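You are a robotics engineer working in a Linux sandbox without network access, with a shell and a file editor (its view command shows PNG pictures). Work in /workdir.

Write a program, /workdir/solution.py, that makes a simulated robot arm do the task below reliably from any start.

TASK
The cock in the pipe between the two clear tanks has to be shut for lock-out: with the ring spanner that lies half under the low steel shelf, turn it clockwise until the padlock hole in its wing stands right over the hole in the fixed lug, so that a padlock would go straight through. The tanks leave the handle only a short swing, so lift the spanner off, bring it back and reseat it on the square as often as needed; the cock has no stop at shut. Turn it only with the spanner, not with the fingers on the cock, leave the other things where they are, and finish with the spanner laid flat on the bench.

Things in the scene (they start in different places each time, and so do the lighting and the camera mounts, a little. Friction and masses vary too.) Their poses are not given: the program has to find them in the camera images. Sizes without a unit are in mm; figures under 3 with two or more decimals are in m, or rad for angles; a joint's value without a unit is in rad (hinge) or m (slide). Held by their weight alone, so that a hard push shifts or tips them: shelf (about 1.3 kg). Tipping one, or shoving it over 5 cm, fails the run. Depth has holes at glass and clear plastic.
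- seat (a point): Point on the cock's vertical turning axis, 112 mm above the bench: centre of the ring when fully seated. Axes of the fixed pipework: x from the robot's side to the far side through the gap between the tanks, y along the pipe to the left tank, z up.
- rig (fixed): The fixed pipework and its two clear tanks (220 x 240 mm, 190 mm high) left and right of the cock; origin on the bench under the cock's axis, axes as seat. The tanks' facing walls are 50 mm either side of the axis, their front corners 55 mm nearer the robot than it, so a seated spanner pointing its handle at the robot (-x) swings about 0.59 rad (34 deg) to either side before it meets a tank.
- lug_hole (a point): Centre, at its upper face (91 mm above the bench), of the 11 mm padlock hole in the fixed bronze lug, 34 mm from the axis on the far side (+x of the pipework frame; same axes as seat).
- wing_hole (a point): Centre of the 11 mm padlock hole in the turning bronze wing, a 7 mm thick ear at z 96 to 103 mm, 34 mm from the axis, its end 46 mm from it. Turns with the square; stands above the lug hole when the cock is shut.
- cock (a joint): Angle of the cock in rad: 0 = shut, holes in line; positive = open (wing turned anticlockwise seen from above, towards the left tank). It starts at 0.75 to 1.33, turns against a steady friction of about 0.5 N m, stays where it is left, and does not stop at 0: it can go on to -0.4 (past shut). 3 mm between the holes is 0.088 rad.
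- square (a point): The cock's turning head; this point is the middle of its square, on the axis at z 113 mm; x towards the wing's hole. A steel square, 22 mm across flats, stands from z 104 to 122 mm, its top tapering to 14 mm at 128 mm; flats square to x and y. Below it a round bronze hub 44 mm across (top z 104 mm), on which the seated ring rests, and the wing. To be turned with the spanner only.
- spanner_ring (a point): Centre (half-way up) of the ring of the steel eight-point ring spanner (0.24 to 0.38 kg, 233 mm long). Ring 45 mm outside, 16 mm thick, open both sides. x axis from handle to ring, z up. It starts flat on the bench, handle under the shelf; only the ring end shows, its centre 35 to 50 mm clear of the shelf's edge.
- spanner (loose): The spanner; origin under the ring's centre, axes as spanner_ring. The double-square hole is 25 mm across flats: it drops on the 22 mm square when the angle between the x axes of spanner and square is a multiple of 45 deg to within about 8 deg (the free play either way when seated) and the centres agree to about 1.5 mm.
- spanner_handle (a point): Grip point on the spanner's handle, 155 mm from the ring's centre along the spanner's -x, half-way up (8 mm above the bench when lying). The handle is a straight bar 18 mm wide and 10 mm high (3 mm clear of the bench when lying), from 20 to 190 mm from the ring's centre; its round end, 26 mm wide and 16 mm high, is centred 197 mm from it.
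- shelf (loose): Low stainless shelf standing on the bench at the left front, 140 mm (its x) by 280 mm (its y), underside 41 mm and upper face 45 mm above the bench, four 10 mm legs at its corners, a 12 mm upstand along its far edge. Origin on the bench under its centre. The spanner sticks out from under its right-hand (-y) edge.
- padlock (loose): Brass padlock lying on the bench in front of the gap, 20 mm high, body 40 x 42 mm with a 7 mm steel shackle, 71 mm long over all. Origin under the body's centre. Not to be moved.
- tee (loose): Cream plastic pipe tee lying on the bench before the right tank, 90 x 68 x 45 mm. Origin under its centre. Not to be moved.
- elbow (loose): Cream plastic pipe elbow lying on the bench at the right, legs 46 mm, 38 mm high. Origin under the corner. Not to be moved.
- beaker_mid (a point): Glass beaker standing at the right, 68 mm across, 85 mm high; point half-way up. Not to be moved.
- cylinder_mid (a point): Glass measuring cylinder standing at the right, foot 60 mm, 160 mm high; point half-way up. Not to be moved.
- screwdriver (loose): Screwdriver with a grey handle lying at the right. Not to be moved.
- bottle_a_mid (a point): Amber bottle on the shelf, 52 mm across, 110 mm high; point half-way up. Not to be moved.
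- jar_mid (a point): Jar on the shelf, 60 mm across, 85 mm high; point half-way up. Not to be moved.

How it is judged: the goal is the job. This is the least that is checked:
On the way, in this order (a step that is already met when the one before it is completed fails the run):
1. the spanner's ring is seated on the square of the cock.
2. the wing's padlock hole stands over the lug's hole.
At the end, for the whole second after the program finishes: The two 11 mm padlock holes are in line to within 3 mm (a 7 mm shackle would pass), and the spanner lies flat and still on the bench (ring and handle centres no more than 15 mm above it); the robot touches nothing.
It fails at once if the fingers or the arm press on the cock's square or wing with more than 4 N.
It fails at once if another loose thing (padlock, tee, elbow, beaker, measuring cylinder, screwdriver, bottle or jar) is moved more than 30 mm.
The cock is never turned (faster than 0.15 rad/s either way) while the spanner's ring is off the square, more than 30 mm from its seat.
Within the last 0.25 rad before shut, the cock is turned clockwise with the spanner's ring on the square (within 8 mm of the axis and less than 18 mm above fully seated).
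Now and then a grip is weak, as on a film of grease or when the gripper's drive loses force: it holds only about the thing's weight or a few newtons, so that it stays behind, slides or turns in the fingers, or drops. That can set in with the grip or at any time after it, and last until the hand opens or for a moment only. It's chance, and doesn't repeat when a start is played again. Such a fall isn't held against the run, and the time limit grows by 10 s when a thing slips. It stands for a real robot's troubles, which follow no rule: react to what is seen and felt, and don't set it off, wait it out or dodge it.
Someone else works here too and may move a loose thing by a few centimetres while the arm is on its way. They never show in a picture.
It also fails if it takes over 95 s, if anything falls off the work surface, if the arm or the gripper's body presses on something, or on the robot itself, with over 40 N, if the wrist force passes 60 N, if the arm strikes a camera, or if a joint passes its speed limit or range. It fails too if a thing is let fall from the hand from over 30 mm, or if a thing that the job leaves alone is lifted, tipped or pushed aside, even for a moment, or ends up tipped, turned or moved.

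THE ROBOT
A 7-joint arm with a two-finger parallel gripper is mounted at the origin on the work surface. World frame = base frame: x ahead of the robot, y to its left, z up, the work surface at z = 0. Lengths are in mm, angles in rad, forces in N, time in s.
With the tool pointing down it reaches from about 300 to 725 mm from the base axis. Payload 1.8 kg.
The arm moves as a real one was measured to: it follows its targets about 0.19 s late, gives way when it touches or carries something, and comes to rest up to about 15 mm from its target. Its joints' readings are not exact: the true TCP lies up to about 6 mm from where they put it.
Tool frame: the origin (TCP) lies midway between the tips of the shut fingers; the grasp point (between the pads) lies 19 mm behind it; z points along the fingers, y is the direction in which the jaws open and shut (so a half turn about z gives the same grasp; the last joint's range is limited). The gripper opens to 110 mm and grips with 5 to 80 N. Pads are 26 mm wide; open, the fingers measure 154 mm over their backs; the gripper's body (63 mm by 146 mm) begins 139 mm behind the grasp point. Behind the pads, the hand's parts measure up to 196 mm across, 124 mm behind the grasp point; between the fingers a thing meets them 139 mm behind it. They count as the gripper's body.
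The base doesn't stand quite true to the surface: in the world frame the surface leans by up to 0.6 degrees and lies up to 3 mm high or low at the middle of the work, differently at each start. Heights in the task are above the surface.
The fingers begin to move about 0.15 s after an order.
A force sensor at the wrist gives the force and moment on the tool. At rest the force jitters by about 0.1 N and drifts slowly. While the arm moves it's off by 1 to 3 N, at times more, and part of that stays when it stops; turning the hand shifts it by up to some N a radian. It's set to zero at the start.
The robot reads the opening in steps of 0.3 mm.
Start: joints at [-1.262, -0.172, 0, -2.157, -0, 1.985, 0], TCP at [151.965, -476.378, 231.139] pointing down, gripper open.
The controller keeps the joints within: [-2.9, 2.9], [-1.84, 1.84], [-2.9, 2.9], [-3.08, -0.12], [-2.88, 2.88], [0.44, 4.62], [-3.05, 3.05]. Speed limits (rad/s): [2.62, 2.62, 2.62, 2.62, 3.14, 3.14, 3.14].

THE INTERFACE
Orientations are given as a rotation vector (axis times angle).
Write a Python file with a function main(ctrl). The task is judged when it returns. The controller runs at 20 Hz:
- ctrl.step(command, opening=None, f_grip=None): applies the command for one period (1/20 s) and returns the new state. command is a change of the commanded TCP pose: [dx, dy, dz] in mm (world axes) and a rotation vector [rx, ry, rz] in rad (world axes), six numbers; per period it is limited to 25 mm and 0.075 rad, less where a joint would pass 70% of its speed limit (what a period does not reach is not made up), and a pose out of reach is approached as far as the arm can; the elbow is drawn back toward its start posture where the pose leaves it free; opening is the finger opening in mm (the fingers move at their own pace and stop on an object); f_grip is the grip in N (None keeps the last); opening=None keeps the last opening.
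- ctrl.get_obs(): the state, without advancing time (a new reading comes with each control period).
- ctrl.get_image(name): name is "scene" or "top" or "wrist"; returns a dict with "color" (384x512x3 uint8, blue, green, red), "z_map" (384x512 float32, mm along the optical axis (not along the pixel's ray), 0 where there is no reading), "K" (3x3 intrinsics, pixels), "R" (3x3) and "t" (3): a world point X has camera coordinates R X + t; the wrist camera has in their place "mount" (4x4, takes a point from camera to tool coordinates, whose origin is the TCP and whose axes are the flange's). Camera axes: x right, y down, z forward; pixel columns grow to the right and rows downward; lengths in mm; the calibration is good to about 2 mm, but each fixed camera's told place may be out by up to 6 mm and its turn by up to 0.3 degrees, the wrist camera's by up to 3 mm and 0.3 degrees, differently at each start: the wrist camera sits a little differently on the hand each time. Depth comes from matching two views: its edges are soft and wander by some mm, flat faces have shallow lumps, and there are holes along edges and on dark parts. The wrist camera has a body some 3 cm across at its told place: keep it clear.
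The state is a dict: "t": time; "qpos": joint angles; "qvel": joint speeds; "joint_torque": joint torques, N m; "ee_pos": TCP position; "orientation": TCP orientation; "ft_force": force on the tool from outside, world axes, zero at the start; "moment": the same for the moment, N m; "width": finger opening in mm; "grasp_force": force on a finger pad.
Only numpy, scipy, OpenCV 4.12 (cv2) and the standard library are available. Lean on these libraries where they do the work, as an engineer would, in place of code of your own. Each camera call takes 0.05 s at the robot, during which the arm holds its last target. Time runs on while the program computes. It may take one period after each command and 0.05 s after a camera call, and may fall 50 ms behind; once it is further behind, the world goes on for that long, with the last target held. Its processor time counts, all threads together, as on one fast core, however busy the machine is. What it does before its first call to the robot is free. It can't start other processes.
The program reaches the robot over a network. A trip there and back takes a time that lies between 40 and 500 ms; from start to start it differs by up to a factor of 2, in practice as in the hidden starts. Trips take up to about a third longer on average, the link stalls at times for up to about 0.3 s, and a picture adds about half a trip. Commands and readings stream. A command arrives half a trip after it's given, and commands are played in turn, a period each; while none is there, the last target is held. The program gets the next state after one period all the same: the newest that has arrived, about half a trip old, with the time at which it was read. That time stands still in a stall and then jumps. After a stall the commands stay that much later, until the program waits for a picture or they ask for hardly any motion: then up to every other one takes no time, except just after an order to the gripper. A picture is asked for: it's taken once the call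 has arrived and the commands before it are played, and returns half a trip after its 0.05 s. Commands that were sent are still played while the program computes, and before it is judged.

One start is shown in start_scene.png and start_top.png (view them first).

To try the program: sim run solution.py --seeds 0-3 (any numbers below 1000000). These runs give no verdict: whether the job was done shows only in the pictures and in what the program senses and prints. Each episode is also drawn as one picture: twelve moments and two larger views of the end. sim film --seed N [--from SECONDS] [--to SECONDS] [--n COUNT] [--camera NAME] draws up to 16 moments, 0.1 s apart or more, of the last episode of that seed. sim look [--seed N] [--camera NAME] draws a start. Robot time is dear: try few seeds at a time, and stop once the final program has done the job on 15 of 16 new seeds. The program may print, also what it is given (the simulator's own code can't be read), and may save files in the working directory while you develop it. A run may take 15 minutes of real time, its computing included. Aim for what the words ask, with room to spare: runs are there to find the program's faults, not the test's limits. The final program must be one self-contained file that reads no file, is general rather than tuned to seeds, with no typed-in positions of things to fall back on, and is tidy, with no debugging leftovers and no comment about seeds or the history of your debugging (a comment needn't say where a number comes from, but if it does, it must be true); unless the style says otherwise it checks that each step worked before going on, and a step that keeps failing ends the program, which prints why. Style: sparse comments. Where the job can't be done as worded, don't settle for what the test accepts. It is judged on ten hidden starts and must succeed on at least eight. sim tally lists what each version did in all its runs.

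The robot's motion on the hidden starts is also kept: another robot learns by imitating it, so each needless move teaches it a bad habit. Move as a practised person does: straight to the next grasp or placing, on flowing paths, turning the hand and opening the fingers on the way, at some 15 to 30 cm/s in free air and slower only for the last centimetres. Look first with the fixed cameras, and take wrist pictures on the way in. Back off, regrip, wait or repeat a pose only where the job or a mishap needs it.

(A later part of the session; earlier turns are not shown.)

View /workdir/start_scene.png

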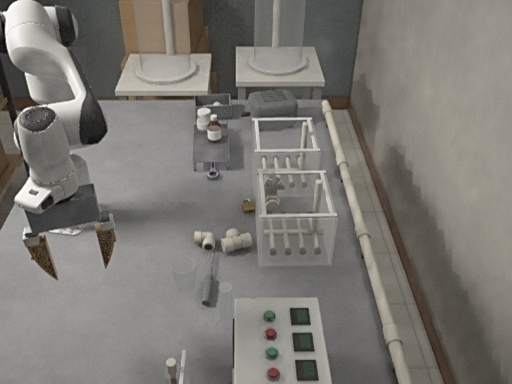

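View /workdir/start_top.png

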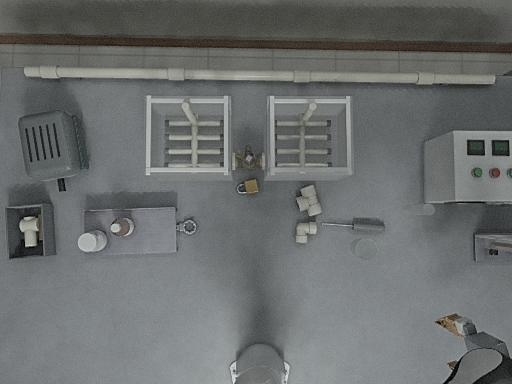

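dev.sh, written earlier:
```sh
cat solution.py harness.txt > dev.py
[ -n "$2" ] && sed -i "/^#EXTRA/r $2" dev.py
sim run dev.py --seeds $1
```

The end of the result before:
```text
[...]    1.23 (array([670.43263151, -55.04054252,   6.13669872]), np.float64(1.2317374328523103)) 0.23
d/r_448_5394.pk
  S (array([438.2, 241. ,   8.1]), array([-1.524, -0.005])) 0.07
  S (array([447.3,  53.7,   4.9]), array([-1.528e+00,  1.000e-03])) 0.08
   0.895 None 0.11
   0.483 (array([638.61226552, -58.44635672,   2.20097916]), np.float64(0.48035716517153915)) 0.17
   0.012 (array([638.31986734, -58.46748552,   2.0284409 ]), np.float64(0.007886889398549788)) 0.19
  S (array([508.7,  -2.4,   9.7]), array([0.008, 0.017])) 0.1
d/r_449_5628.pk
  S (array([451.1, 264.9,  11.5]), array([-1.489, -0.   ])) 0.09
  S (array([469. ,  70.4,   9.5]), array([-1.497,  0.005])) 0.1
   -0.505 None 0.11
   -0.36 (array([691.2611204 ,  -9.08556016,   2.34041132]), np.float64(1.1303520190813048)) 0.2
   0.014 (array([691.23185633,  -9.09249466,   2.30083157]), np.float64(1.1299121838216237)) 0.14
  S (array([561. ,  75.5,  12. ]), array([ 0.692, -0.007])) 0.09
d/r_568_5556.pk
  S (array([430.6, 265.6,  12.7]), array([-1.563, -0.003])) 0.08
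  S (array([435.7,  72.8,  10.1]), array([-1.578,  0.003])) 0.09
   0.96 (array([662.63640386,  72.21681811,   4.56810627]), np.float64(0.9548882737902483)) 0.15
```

```bash
cd /workdir; cat > mk.sh <<'E'
# mode method nth delay
cat > inj.txt <<X
_F=dict(n=0,at=None,done=False,on=False)
_m=Job.$2
def _w(s,*a,**k):
    _F['n']+=1
    if _F['n']==$3:_F['at']=s.arm.obs['t']+$4
    return _m(s,*a,**k)
Job.$2=_w
_st=Spy.step
def _s(s,cmd,opening=None,f_grip=None):
    t=s.job.arm.obs['t']
    if _F['on'] and opening: _F['on']=False
    if _F['at'] and not _F['done'] and t>_F['at']:
        _F['done']=_F['on']=True;print('INJECT $1',t)
        if '$1'=='weak':f_grip=5
        else:opening=26
    elif _F['on'] and '$1'=='drop' and t>_F['at']+.6: opening=0;_F['on']=False
    return _st(s,cmd,opening,f_grip)
Spy.step=_s
X
E
sh mk.sh weak stroke 1 0.5; sh dev.sh 4 inj.txt; sh mk.sh drop lift_off 1 1.3; sh dev.sh 5 inj.txt
```

```text
seed 4: ran (29.91 s, 1.61 s of it while the program computed)
  peaks (forces smoothed over 0.04 s; joint_speed as a share of its limit): {'wrist_N': 10.94, 'joint_speed': 0.46}
  printed:
      4.5 sight_spanner err [-1.3 -0.1 -7.4] [-0.    -0.013] Fz -1.3 w 72.1 (array([450.1, 263.6,  11. ]), array([-1.49, -0.  ]))
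      4.5 clearance_from_shelf err [-1.3 -0.1 -7.4] [-0.    -0.013] Fz -1.3 w 72.1 39.32731178999828 z-bench 48.8 gf 0
      5.5 settle err [-0.6 -1.2 10. ] [-0.003 -0.006] Fz -0.6 w 72.1 
      6.0 shut_fingers err [-0.  -0.5 -1.6] [0.003 0.001] Fz 2.0 w 42.0 42.048 z-bench 4.4 gf 40
      7.9 drag_out err [ 0.4  0.4 -1.8] [-0.001  0.004] Fz -1.7 w 51.1 
      9.2 sight_spanner err [-1.7  5.3  1.9] [ 0.003 -0.009] Fz 0.3 w 49.9 (array([467.7,  70.9,  11.8]), array([-1.506e+00,  1.000e-03]))
      9.2 clearance_from_shelf err [-1.7  5.3  1.9] [ 0.003 -0.009] Fz 0.3 w 49.9 inf z-bench 57.3 gf 0
     10.7 lower err [0.3 0.2 7.5] [-0.001 -0.   ] Fz 4.7 w 40.0 True z-bench 1.0 gf 3
     11.2 shut_fingers err [1.5 0.5 0.3] [0.    0.001] Fz 2.5 w 14.6 14.6 z-bench 1.4 gf 81
     11.2 grip_handle err [0.  0.  0.5] [0.    0.001] Fz 2.5 w 14.6 
     14.2 check_grip err [ 1.   0.1 -2.6] [ 0.001 -0.007] Fz -2.7 w 14.6 tip [98.1 -0.5 -6.8] droop -0.143 ring-axis [-27.8  -2.4 142.5]
     14.2 inspect err [ 1.   0.1 -2.6] [ 0.001 -0.007] Fz -2.7 w 14.6 axis [692.   -9.3   3.9] ang 1.116 sw 0.301 slack 0.030
     15.4 settle err [-1.5  0.1 -0.6] [ 0.001 -0.005] Fz -2.7 w 14.6 
     16.3 lower err [-1.   0.4  0.6] [ 0.001 -0.003] Fz -3.2 w 14.6 False z-bench 106.4 gf 80
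     16.3 seat err [0.  0.  0.6] [ 0.001 -0.003] Fz -3.2 w 14.6 
    INJECT weak 16.8667
     18.3 turn_to err [-4.  -9.7  0.1] [ 0.01  -0.006] Fz -1.8 w 18.7 
     18.4 check_grip err [-4.  -9.5  0.1] [ 0.004 -0.007] Fz -1.8 w 18.4 tip [96.8 -0.5 -7.5] droop -0.141 ring-axis [  0.4   1.1 112.2]
     18.4 inspect err [-4.  -9.5  0.1] [ 0.004 -0.007] Fz -1.8 w 18.4 axis [692.   -9.3   3.9] ang 0.582 sw -0.506 slack 0.302
     19.6 lift_off err [  2.7  -3.4 -12. ] [-0.042  0.   ] Fz -3.2 w 17.2 
     19.9 check_grip raised Slip('the spanner has moved in the fingers')
     19.9 seat raised Slip('the spanner has moved in the fingers')
    the spanner has moved in the fingers: taking a new grip
     20.9 lay_down raised Slip('the spanner has left the fingers')
     21.9 let_go err [  3.7  -3.7 -14.3] [-0.005  0.004] Fz 0.6 w 44.1 
     22.2 sight_spanner err [ 3.3 -2.3  3.5] [-0.003  0.011] Fz 1.8 w 44.1 None
     23.8 sight_spanner err [ 1.9  0.2 -4.1] [-0.001  0.002] Fz 0.4 w 79.4 None
     25.8 sight_spanner err [-2.   1.  -0.2] [ 0.014 -0.004] Fz -0.1 w 99.9 None
    stopped: the spanner is not to be seen
    END 25.8167
    saved 449_5628
seed 4 drawn, picture: /workdir/pics/film_14_4.png
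1 run
seed 5: ran (29.71 s, 1.26 s of it while the program computed)
  peaks (forces smoothed over 0.04 s; joint_speed as a share of its limit): {'wrist_N': 7.3, 'joint_speed': 0.67}
  printed:
      4.3 sight_spanner err [-1.  -1.6 -7.8] [-0.005 -0.01 ] Fz -0.5 w 72.1 (array([431.6, 238.5,  10. ]), array([-1.667, -0.01 ]))
      4.3 clearance_from_shelf err [-1.  -1.6 -7.8] [-0.005 -0.01 ] Fz -0.5 w 72.1 43.28854021532245 z-bench 55.9 gf 0
      5.4 settle err [ 1.8 -0.2  8.9] [-0.004 -0.003] Fz -0.5 w 72.1 
      5.9 shut_fingers err [ 0.3  0.5 -3.3] [0.001 0.002] Fz 4.0 w 42.0 42.048 z-bench 2.7 gf 40
      7.8 drag_out err [-0.3  1.1 -3.1] [-0.002  0.005] Fz -1.8 w 53.1 
      9.1 sight_spanner err [ 0.1  4.4 -0.3] [ 0.002 -0.006] Fz 0.7 w 49.9 (array([413.3,  48.9,   7. ]), array([-1.667, -0.008]))
      9.1 clearance_from_shelf err [ 0.1  4.4 -0.3] [ 0.002 -0.006] Fz 0.7 w 49.9 inf z-bench 58.9 gf 0
     10.7 lower err [-0.5 -0.1  8.2] [-0.     0.001] Fz 5.0 w 40.0 True z-bench 1.7 gf 3
     11.2 shut_fingers err [1.4 0.3 0.3] [-0.001  0.001] Fz 1.7 w 14.6 14.6 z-bench 2.0 gf 81
     11.2 grip_handle err [-0.1  0.   0.4] [-0.001  0.001] Fz 1.7 w 14.6 
     14.4 check_grip err [ 6.8  1.  -1.1] [0.005 0.007] Fz -3.0 w 14.6 tip [98.  -1.2 -6.8] droop -0.142 ring-axis [-22.1  -3.3 144.8]
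     14.4 inspect err [ 6.8  1.  -1.1] [0.005 0.007] Fz -3.0 w 14.6 axis [684.2  42.2   1.1] ang 0.795 sw 0.305 slack -0.295
     16.0 settle err [ 0.1  1.3 -2.1] [ 0.002 -0.009] Fz -3.0 w 14.6 
     16.9 lower err [-0.2 -0.   3. ] [ 0. -0.] Fz -3.0 w 14.6 False z-bench 109.9 gf 80
     16.9 seat err [0. 0. 3.] [ 0. -0.] Fz -3.0 w 14.6 
     18.7 turn_to err [-0.5 -1.1  0.6] [ 0.012 -0.001] Fz -2.1 w 14.6 
     18.9 check_grip err [-0.6 -1.1  0.7] [ 0.008 -0.   ] Fz -2.1 w 14.6 tip [97.9 -1.2 -6.5] droop -0.140 ring-axis [-1.000e-01  2.000e-01  1.139e+02]
     18.9 inspect err [-0.6 -1.1  0.7] [ 0.008 -0.   ] Fz -2.1 w 14.6 axis [684.2  42.2   1.1] ang 0.482 sw -0.502 slack 0.199
     19.8 lift_off err [  1.6  -1.  -13.5] [-0.035  0.001] Fz -3.7 w 14.6 
    INJECT drop 20.1917
     21.1 check_grip raised Slip('the spanner has left the fingers')
     21.1 seat raised Slip('the spanner has left the fingers')
    the spanner has left the fingers: taking a new grip
     22.2 let_go err [  0.    3.7 -20.4] [-0.011 -0.   ] Fz 0.4 w 44.1 
     22.6 sight_spanner err [-0.2  2.6  2.6] [-0.011  0.007] Fz 0.8 w 44.1 (array([681.9,  41.7, 124.3]), array([-0.334,  0.607]))
     22.6 clearance_from_shelf err [-0.2  2.6  2.6] [-0.011  0.007] Fz 0.8 w 44.1 inf z-bench 207.7 gf 0
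     24.6 sight_spanner err [-5.4 -5.8 12.7] [ 0.082 -0.082] Fz -2.4 w 40.0 (array([680. ,  46.1, 126.6]), array([-0.336,  0.602]))
     24.6 clearance_from_shelf err [-5.4 -5.8 12.7] [ 0.082 -0.082] Fz -2.4 w 40.0 inf z-bench 127.8 gf 0
     26.7 lower err [ 0.4 -0.1  2.1] [ 0.052 -0.041] Fz -2.1 w 35.9 False z-bench 62.0 gf 0
     27.2 shut_fingers err [ 0.4 -0.2 -2.5] [ 0.05 -0.04] Fz 1.2 w 14.6 14.6 z-bench 59.5 gf 80
     27.2 grip_handle err [ 3.6  3.  -5.7] [ 0.05 -0.04] Fz 1.2 w 14.6 
     27.4 check_grip err [ 3.6  2.8 -5.5] [ 0.051 -0.04 ] Fz 1.2 w 14.6 tip [99.4  0.   0.9] droop -0.096 ring-axis [ -5.6   4.1 123.1]
     27.7 check_grip err [ 3.6  2.8 -5.5] [ 0.051 -0.04 ] Fz 1.2 w 14.6 tip [99.5  0.   0.7] droop -0.099 ring-axis [ -5.4   4.1 123.1]
     27.9 check_grip err [ 3.6  2.8 -5.5] [ 0.051 -0.04 ] Fz 1.2 w 14.6 tip [99.3  0.   0.8] droop -0.099 ring-axis [ -5.6   4.3 123. ]
     28.2 check_grip err [ 3.6  2.8 -5.5] [ 0.051 -0.04 ] Fz 1.2 w 14.6 tip [99.6  0.   0.8] droop -0.097 ring-axis [ -5.4   4.1 123.2]
     28.2 inspect raised Failure("the cock can't be made out")
    stopped: the cock can't be made out
    END 28.175
    saved 422_5472
seed 5 drawn, picture: /workdir/pics/film_15_5.png
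1 run
```

```bash
cd /workdir; python3 plot.py 449_5628 >/dev/null; cp a.png c.png; python3 plot.py 422_5472 >/dev/null; sim film --seed 5 --from 20 --to 28 --n 12 --camera scene
```

View /workdir/c.png

View /workdir/a.png

```text
picture: /workdir/pics/part_0_5.png
```

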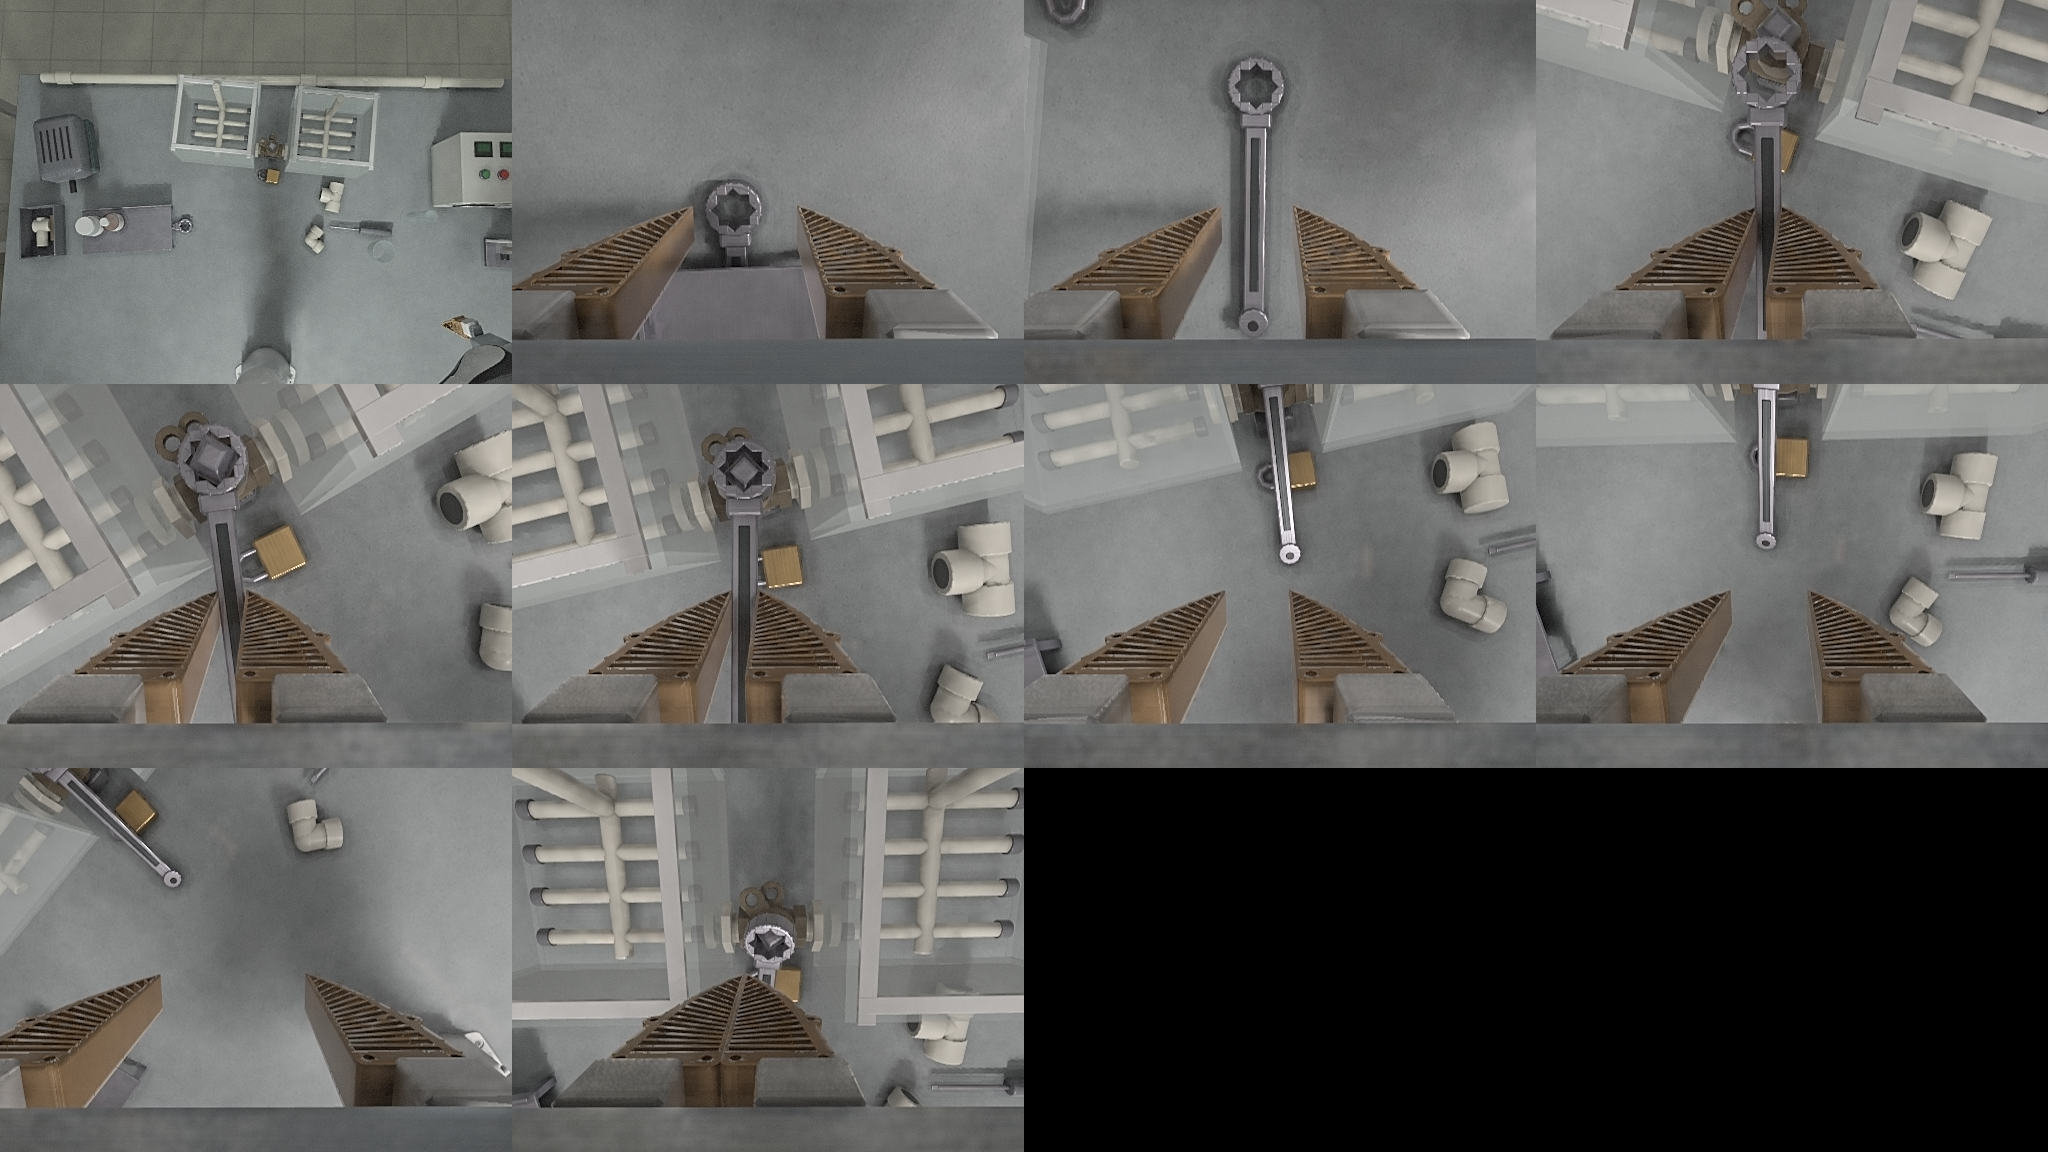

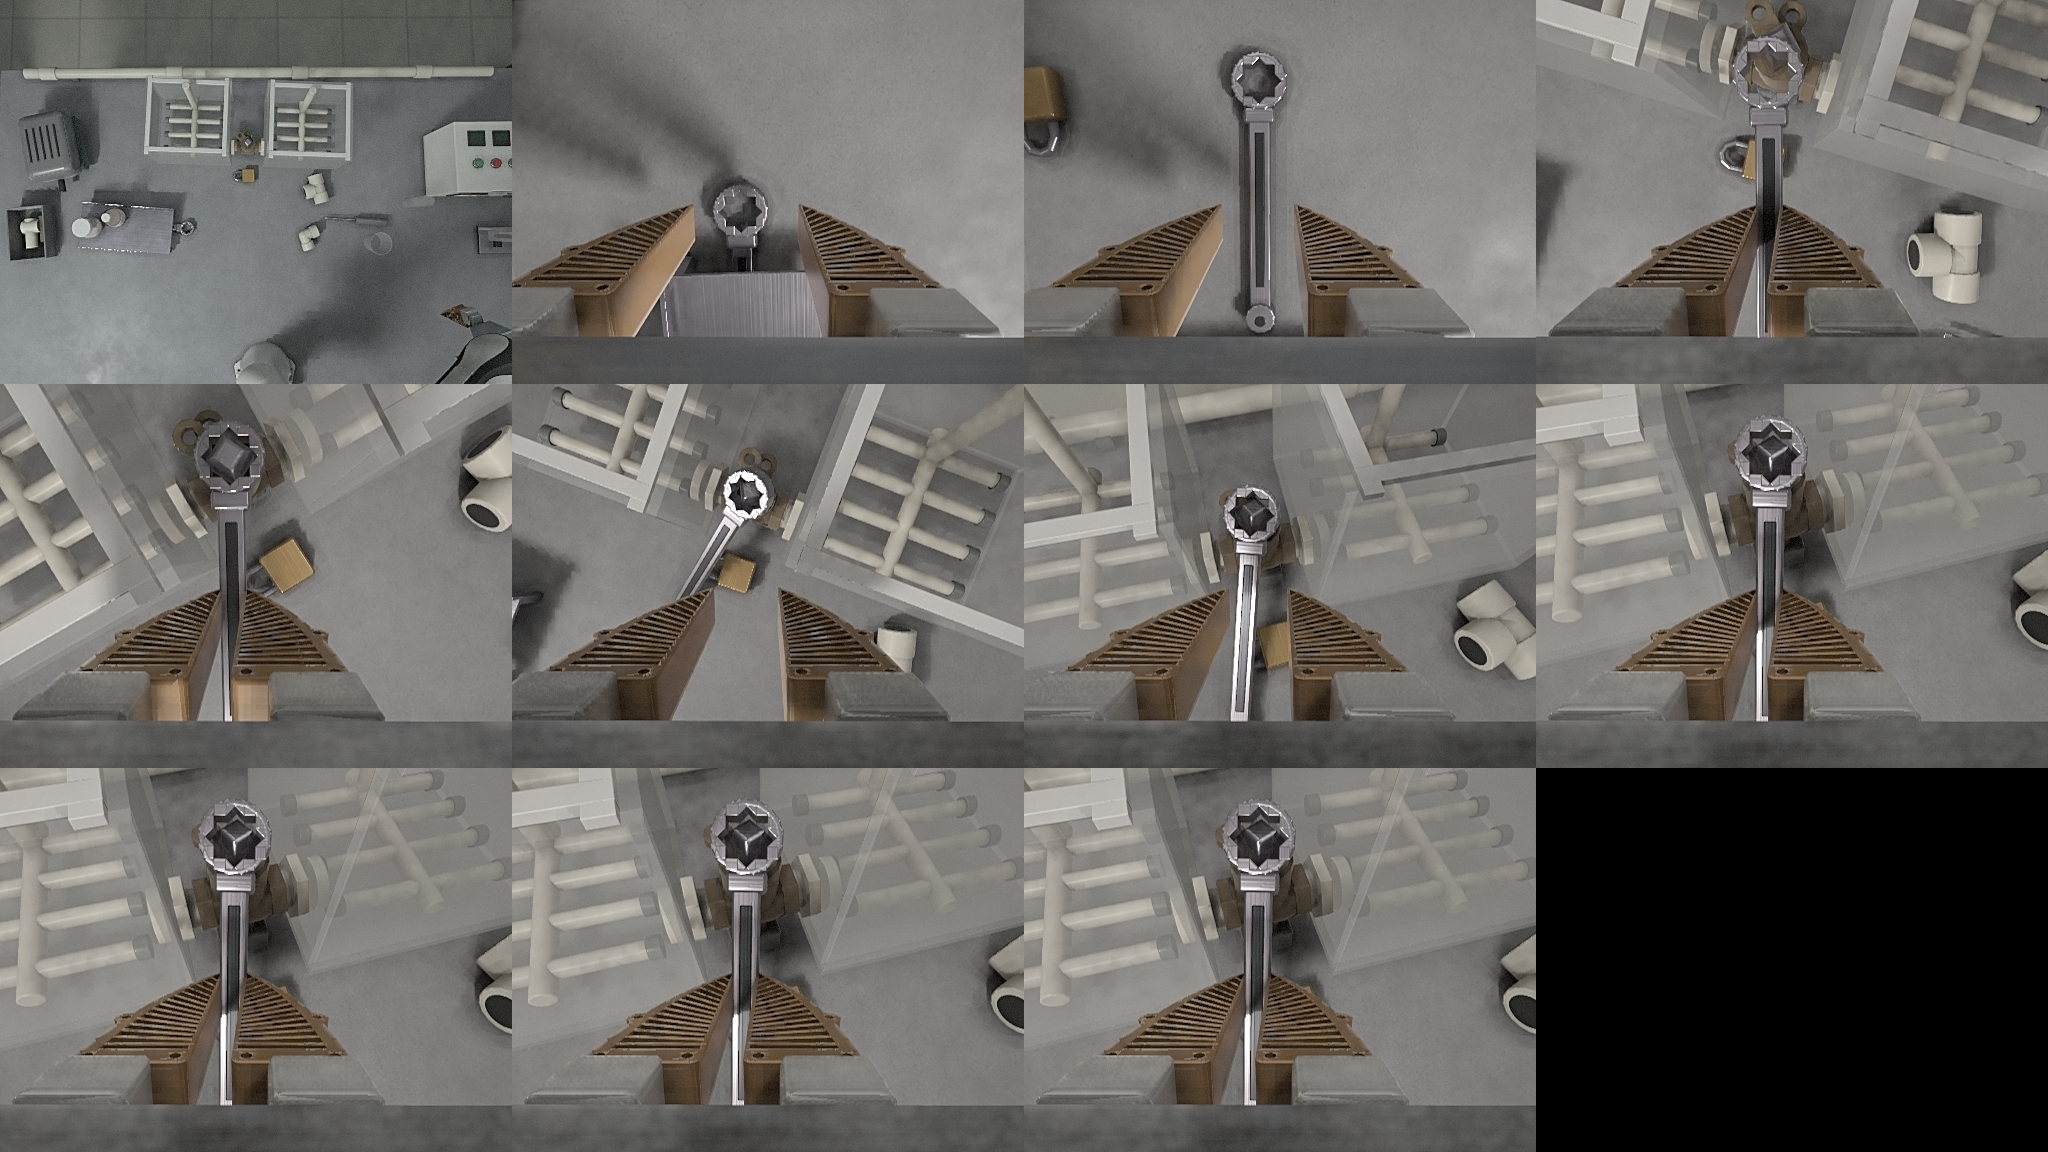

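```bash
cd /workdir; cat solution.py > p3.py; cat >> p3.py <<'E'
def main(ctrl):
    j=Job(ctrl);a=j.arm;ring,R=j.survey();j.approach(j.ring_grip(ring,R),72);j.pick_up(ring,R);j.bring_to_cock();j.seat(False)
    for k in range(2):
        a.hold(.3,gain=0);print('sw',j.swing(),j.angle,a.obs['t'])
        ring,R=j.let_go();a.hold(.5)
        v,ring,R=j.hunt_spanner(ring,R);print((ring-j.axis).round(1),np.round(angles(R),3)-[j.rig_yaw,0])
        if k or angles(R)[1]>.4:return
        j.pick_up(ring,R);a.move([*a.pose[:4],LEAN],spin=.5,gain=0);j.check_grip();print(a.measured()-[*j.axis,0,0],j.droop);j.stroke()
E
sim run p3.py --seeds 6-7
```

```text
seed 6: ran (20.23 s, 0.62 s of it while the program computed)
  peaks (forces smoothed over 0.04 s; joint_speed as a share of its limit): {'wrist_N': 7.48, 'joint_speed': 0.47}
  printed:
    sw 0.4596057488845327 1.3227379406038986 16.9417
    [ -3.6  -3.3 123.7] [0.61515538 0.59      ]
seed 7: ran (34.48 s, 0.93 s of it while the program computed)
  peaks (forces smoothed over 0.04 s; joint_speed as a share of its limit): {'wrist_N': 6.98, 'joint_speed': 0.71}
  printed:
    sw 0.1466070847845319 0.9328514470192112 21.55
    [-73.4   7.9   7.1] [0.45200149 0.008     ]
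    [-2.44143311e+00  2.90041182e+00  1.20253488e+02  9.51923320e-02
      4.17212159e-01] -0.11450364983577288
    sw -0.5371725987103796 0.46053586798556945 31.2417
    [ -2.3   3.4 125.8] [-0.33199851  0.598     ]
seed 6 drawn, picture: /workdir/pics/film_17_6.png
seed 7 drawn, picture: /workdir/pics/film_17_7.png
2 run
```

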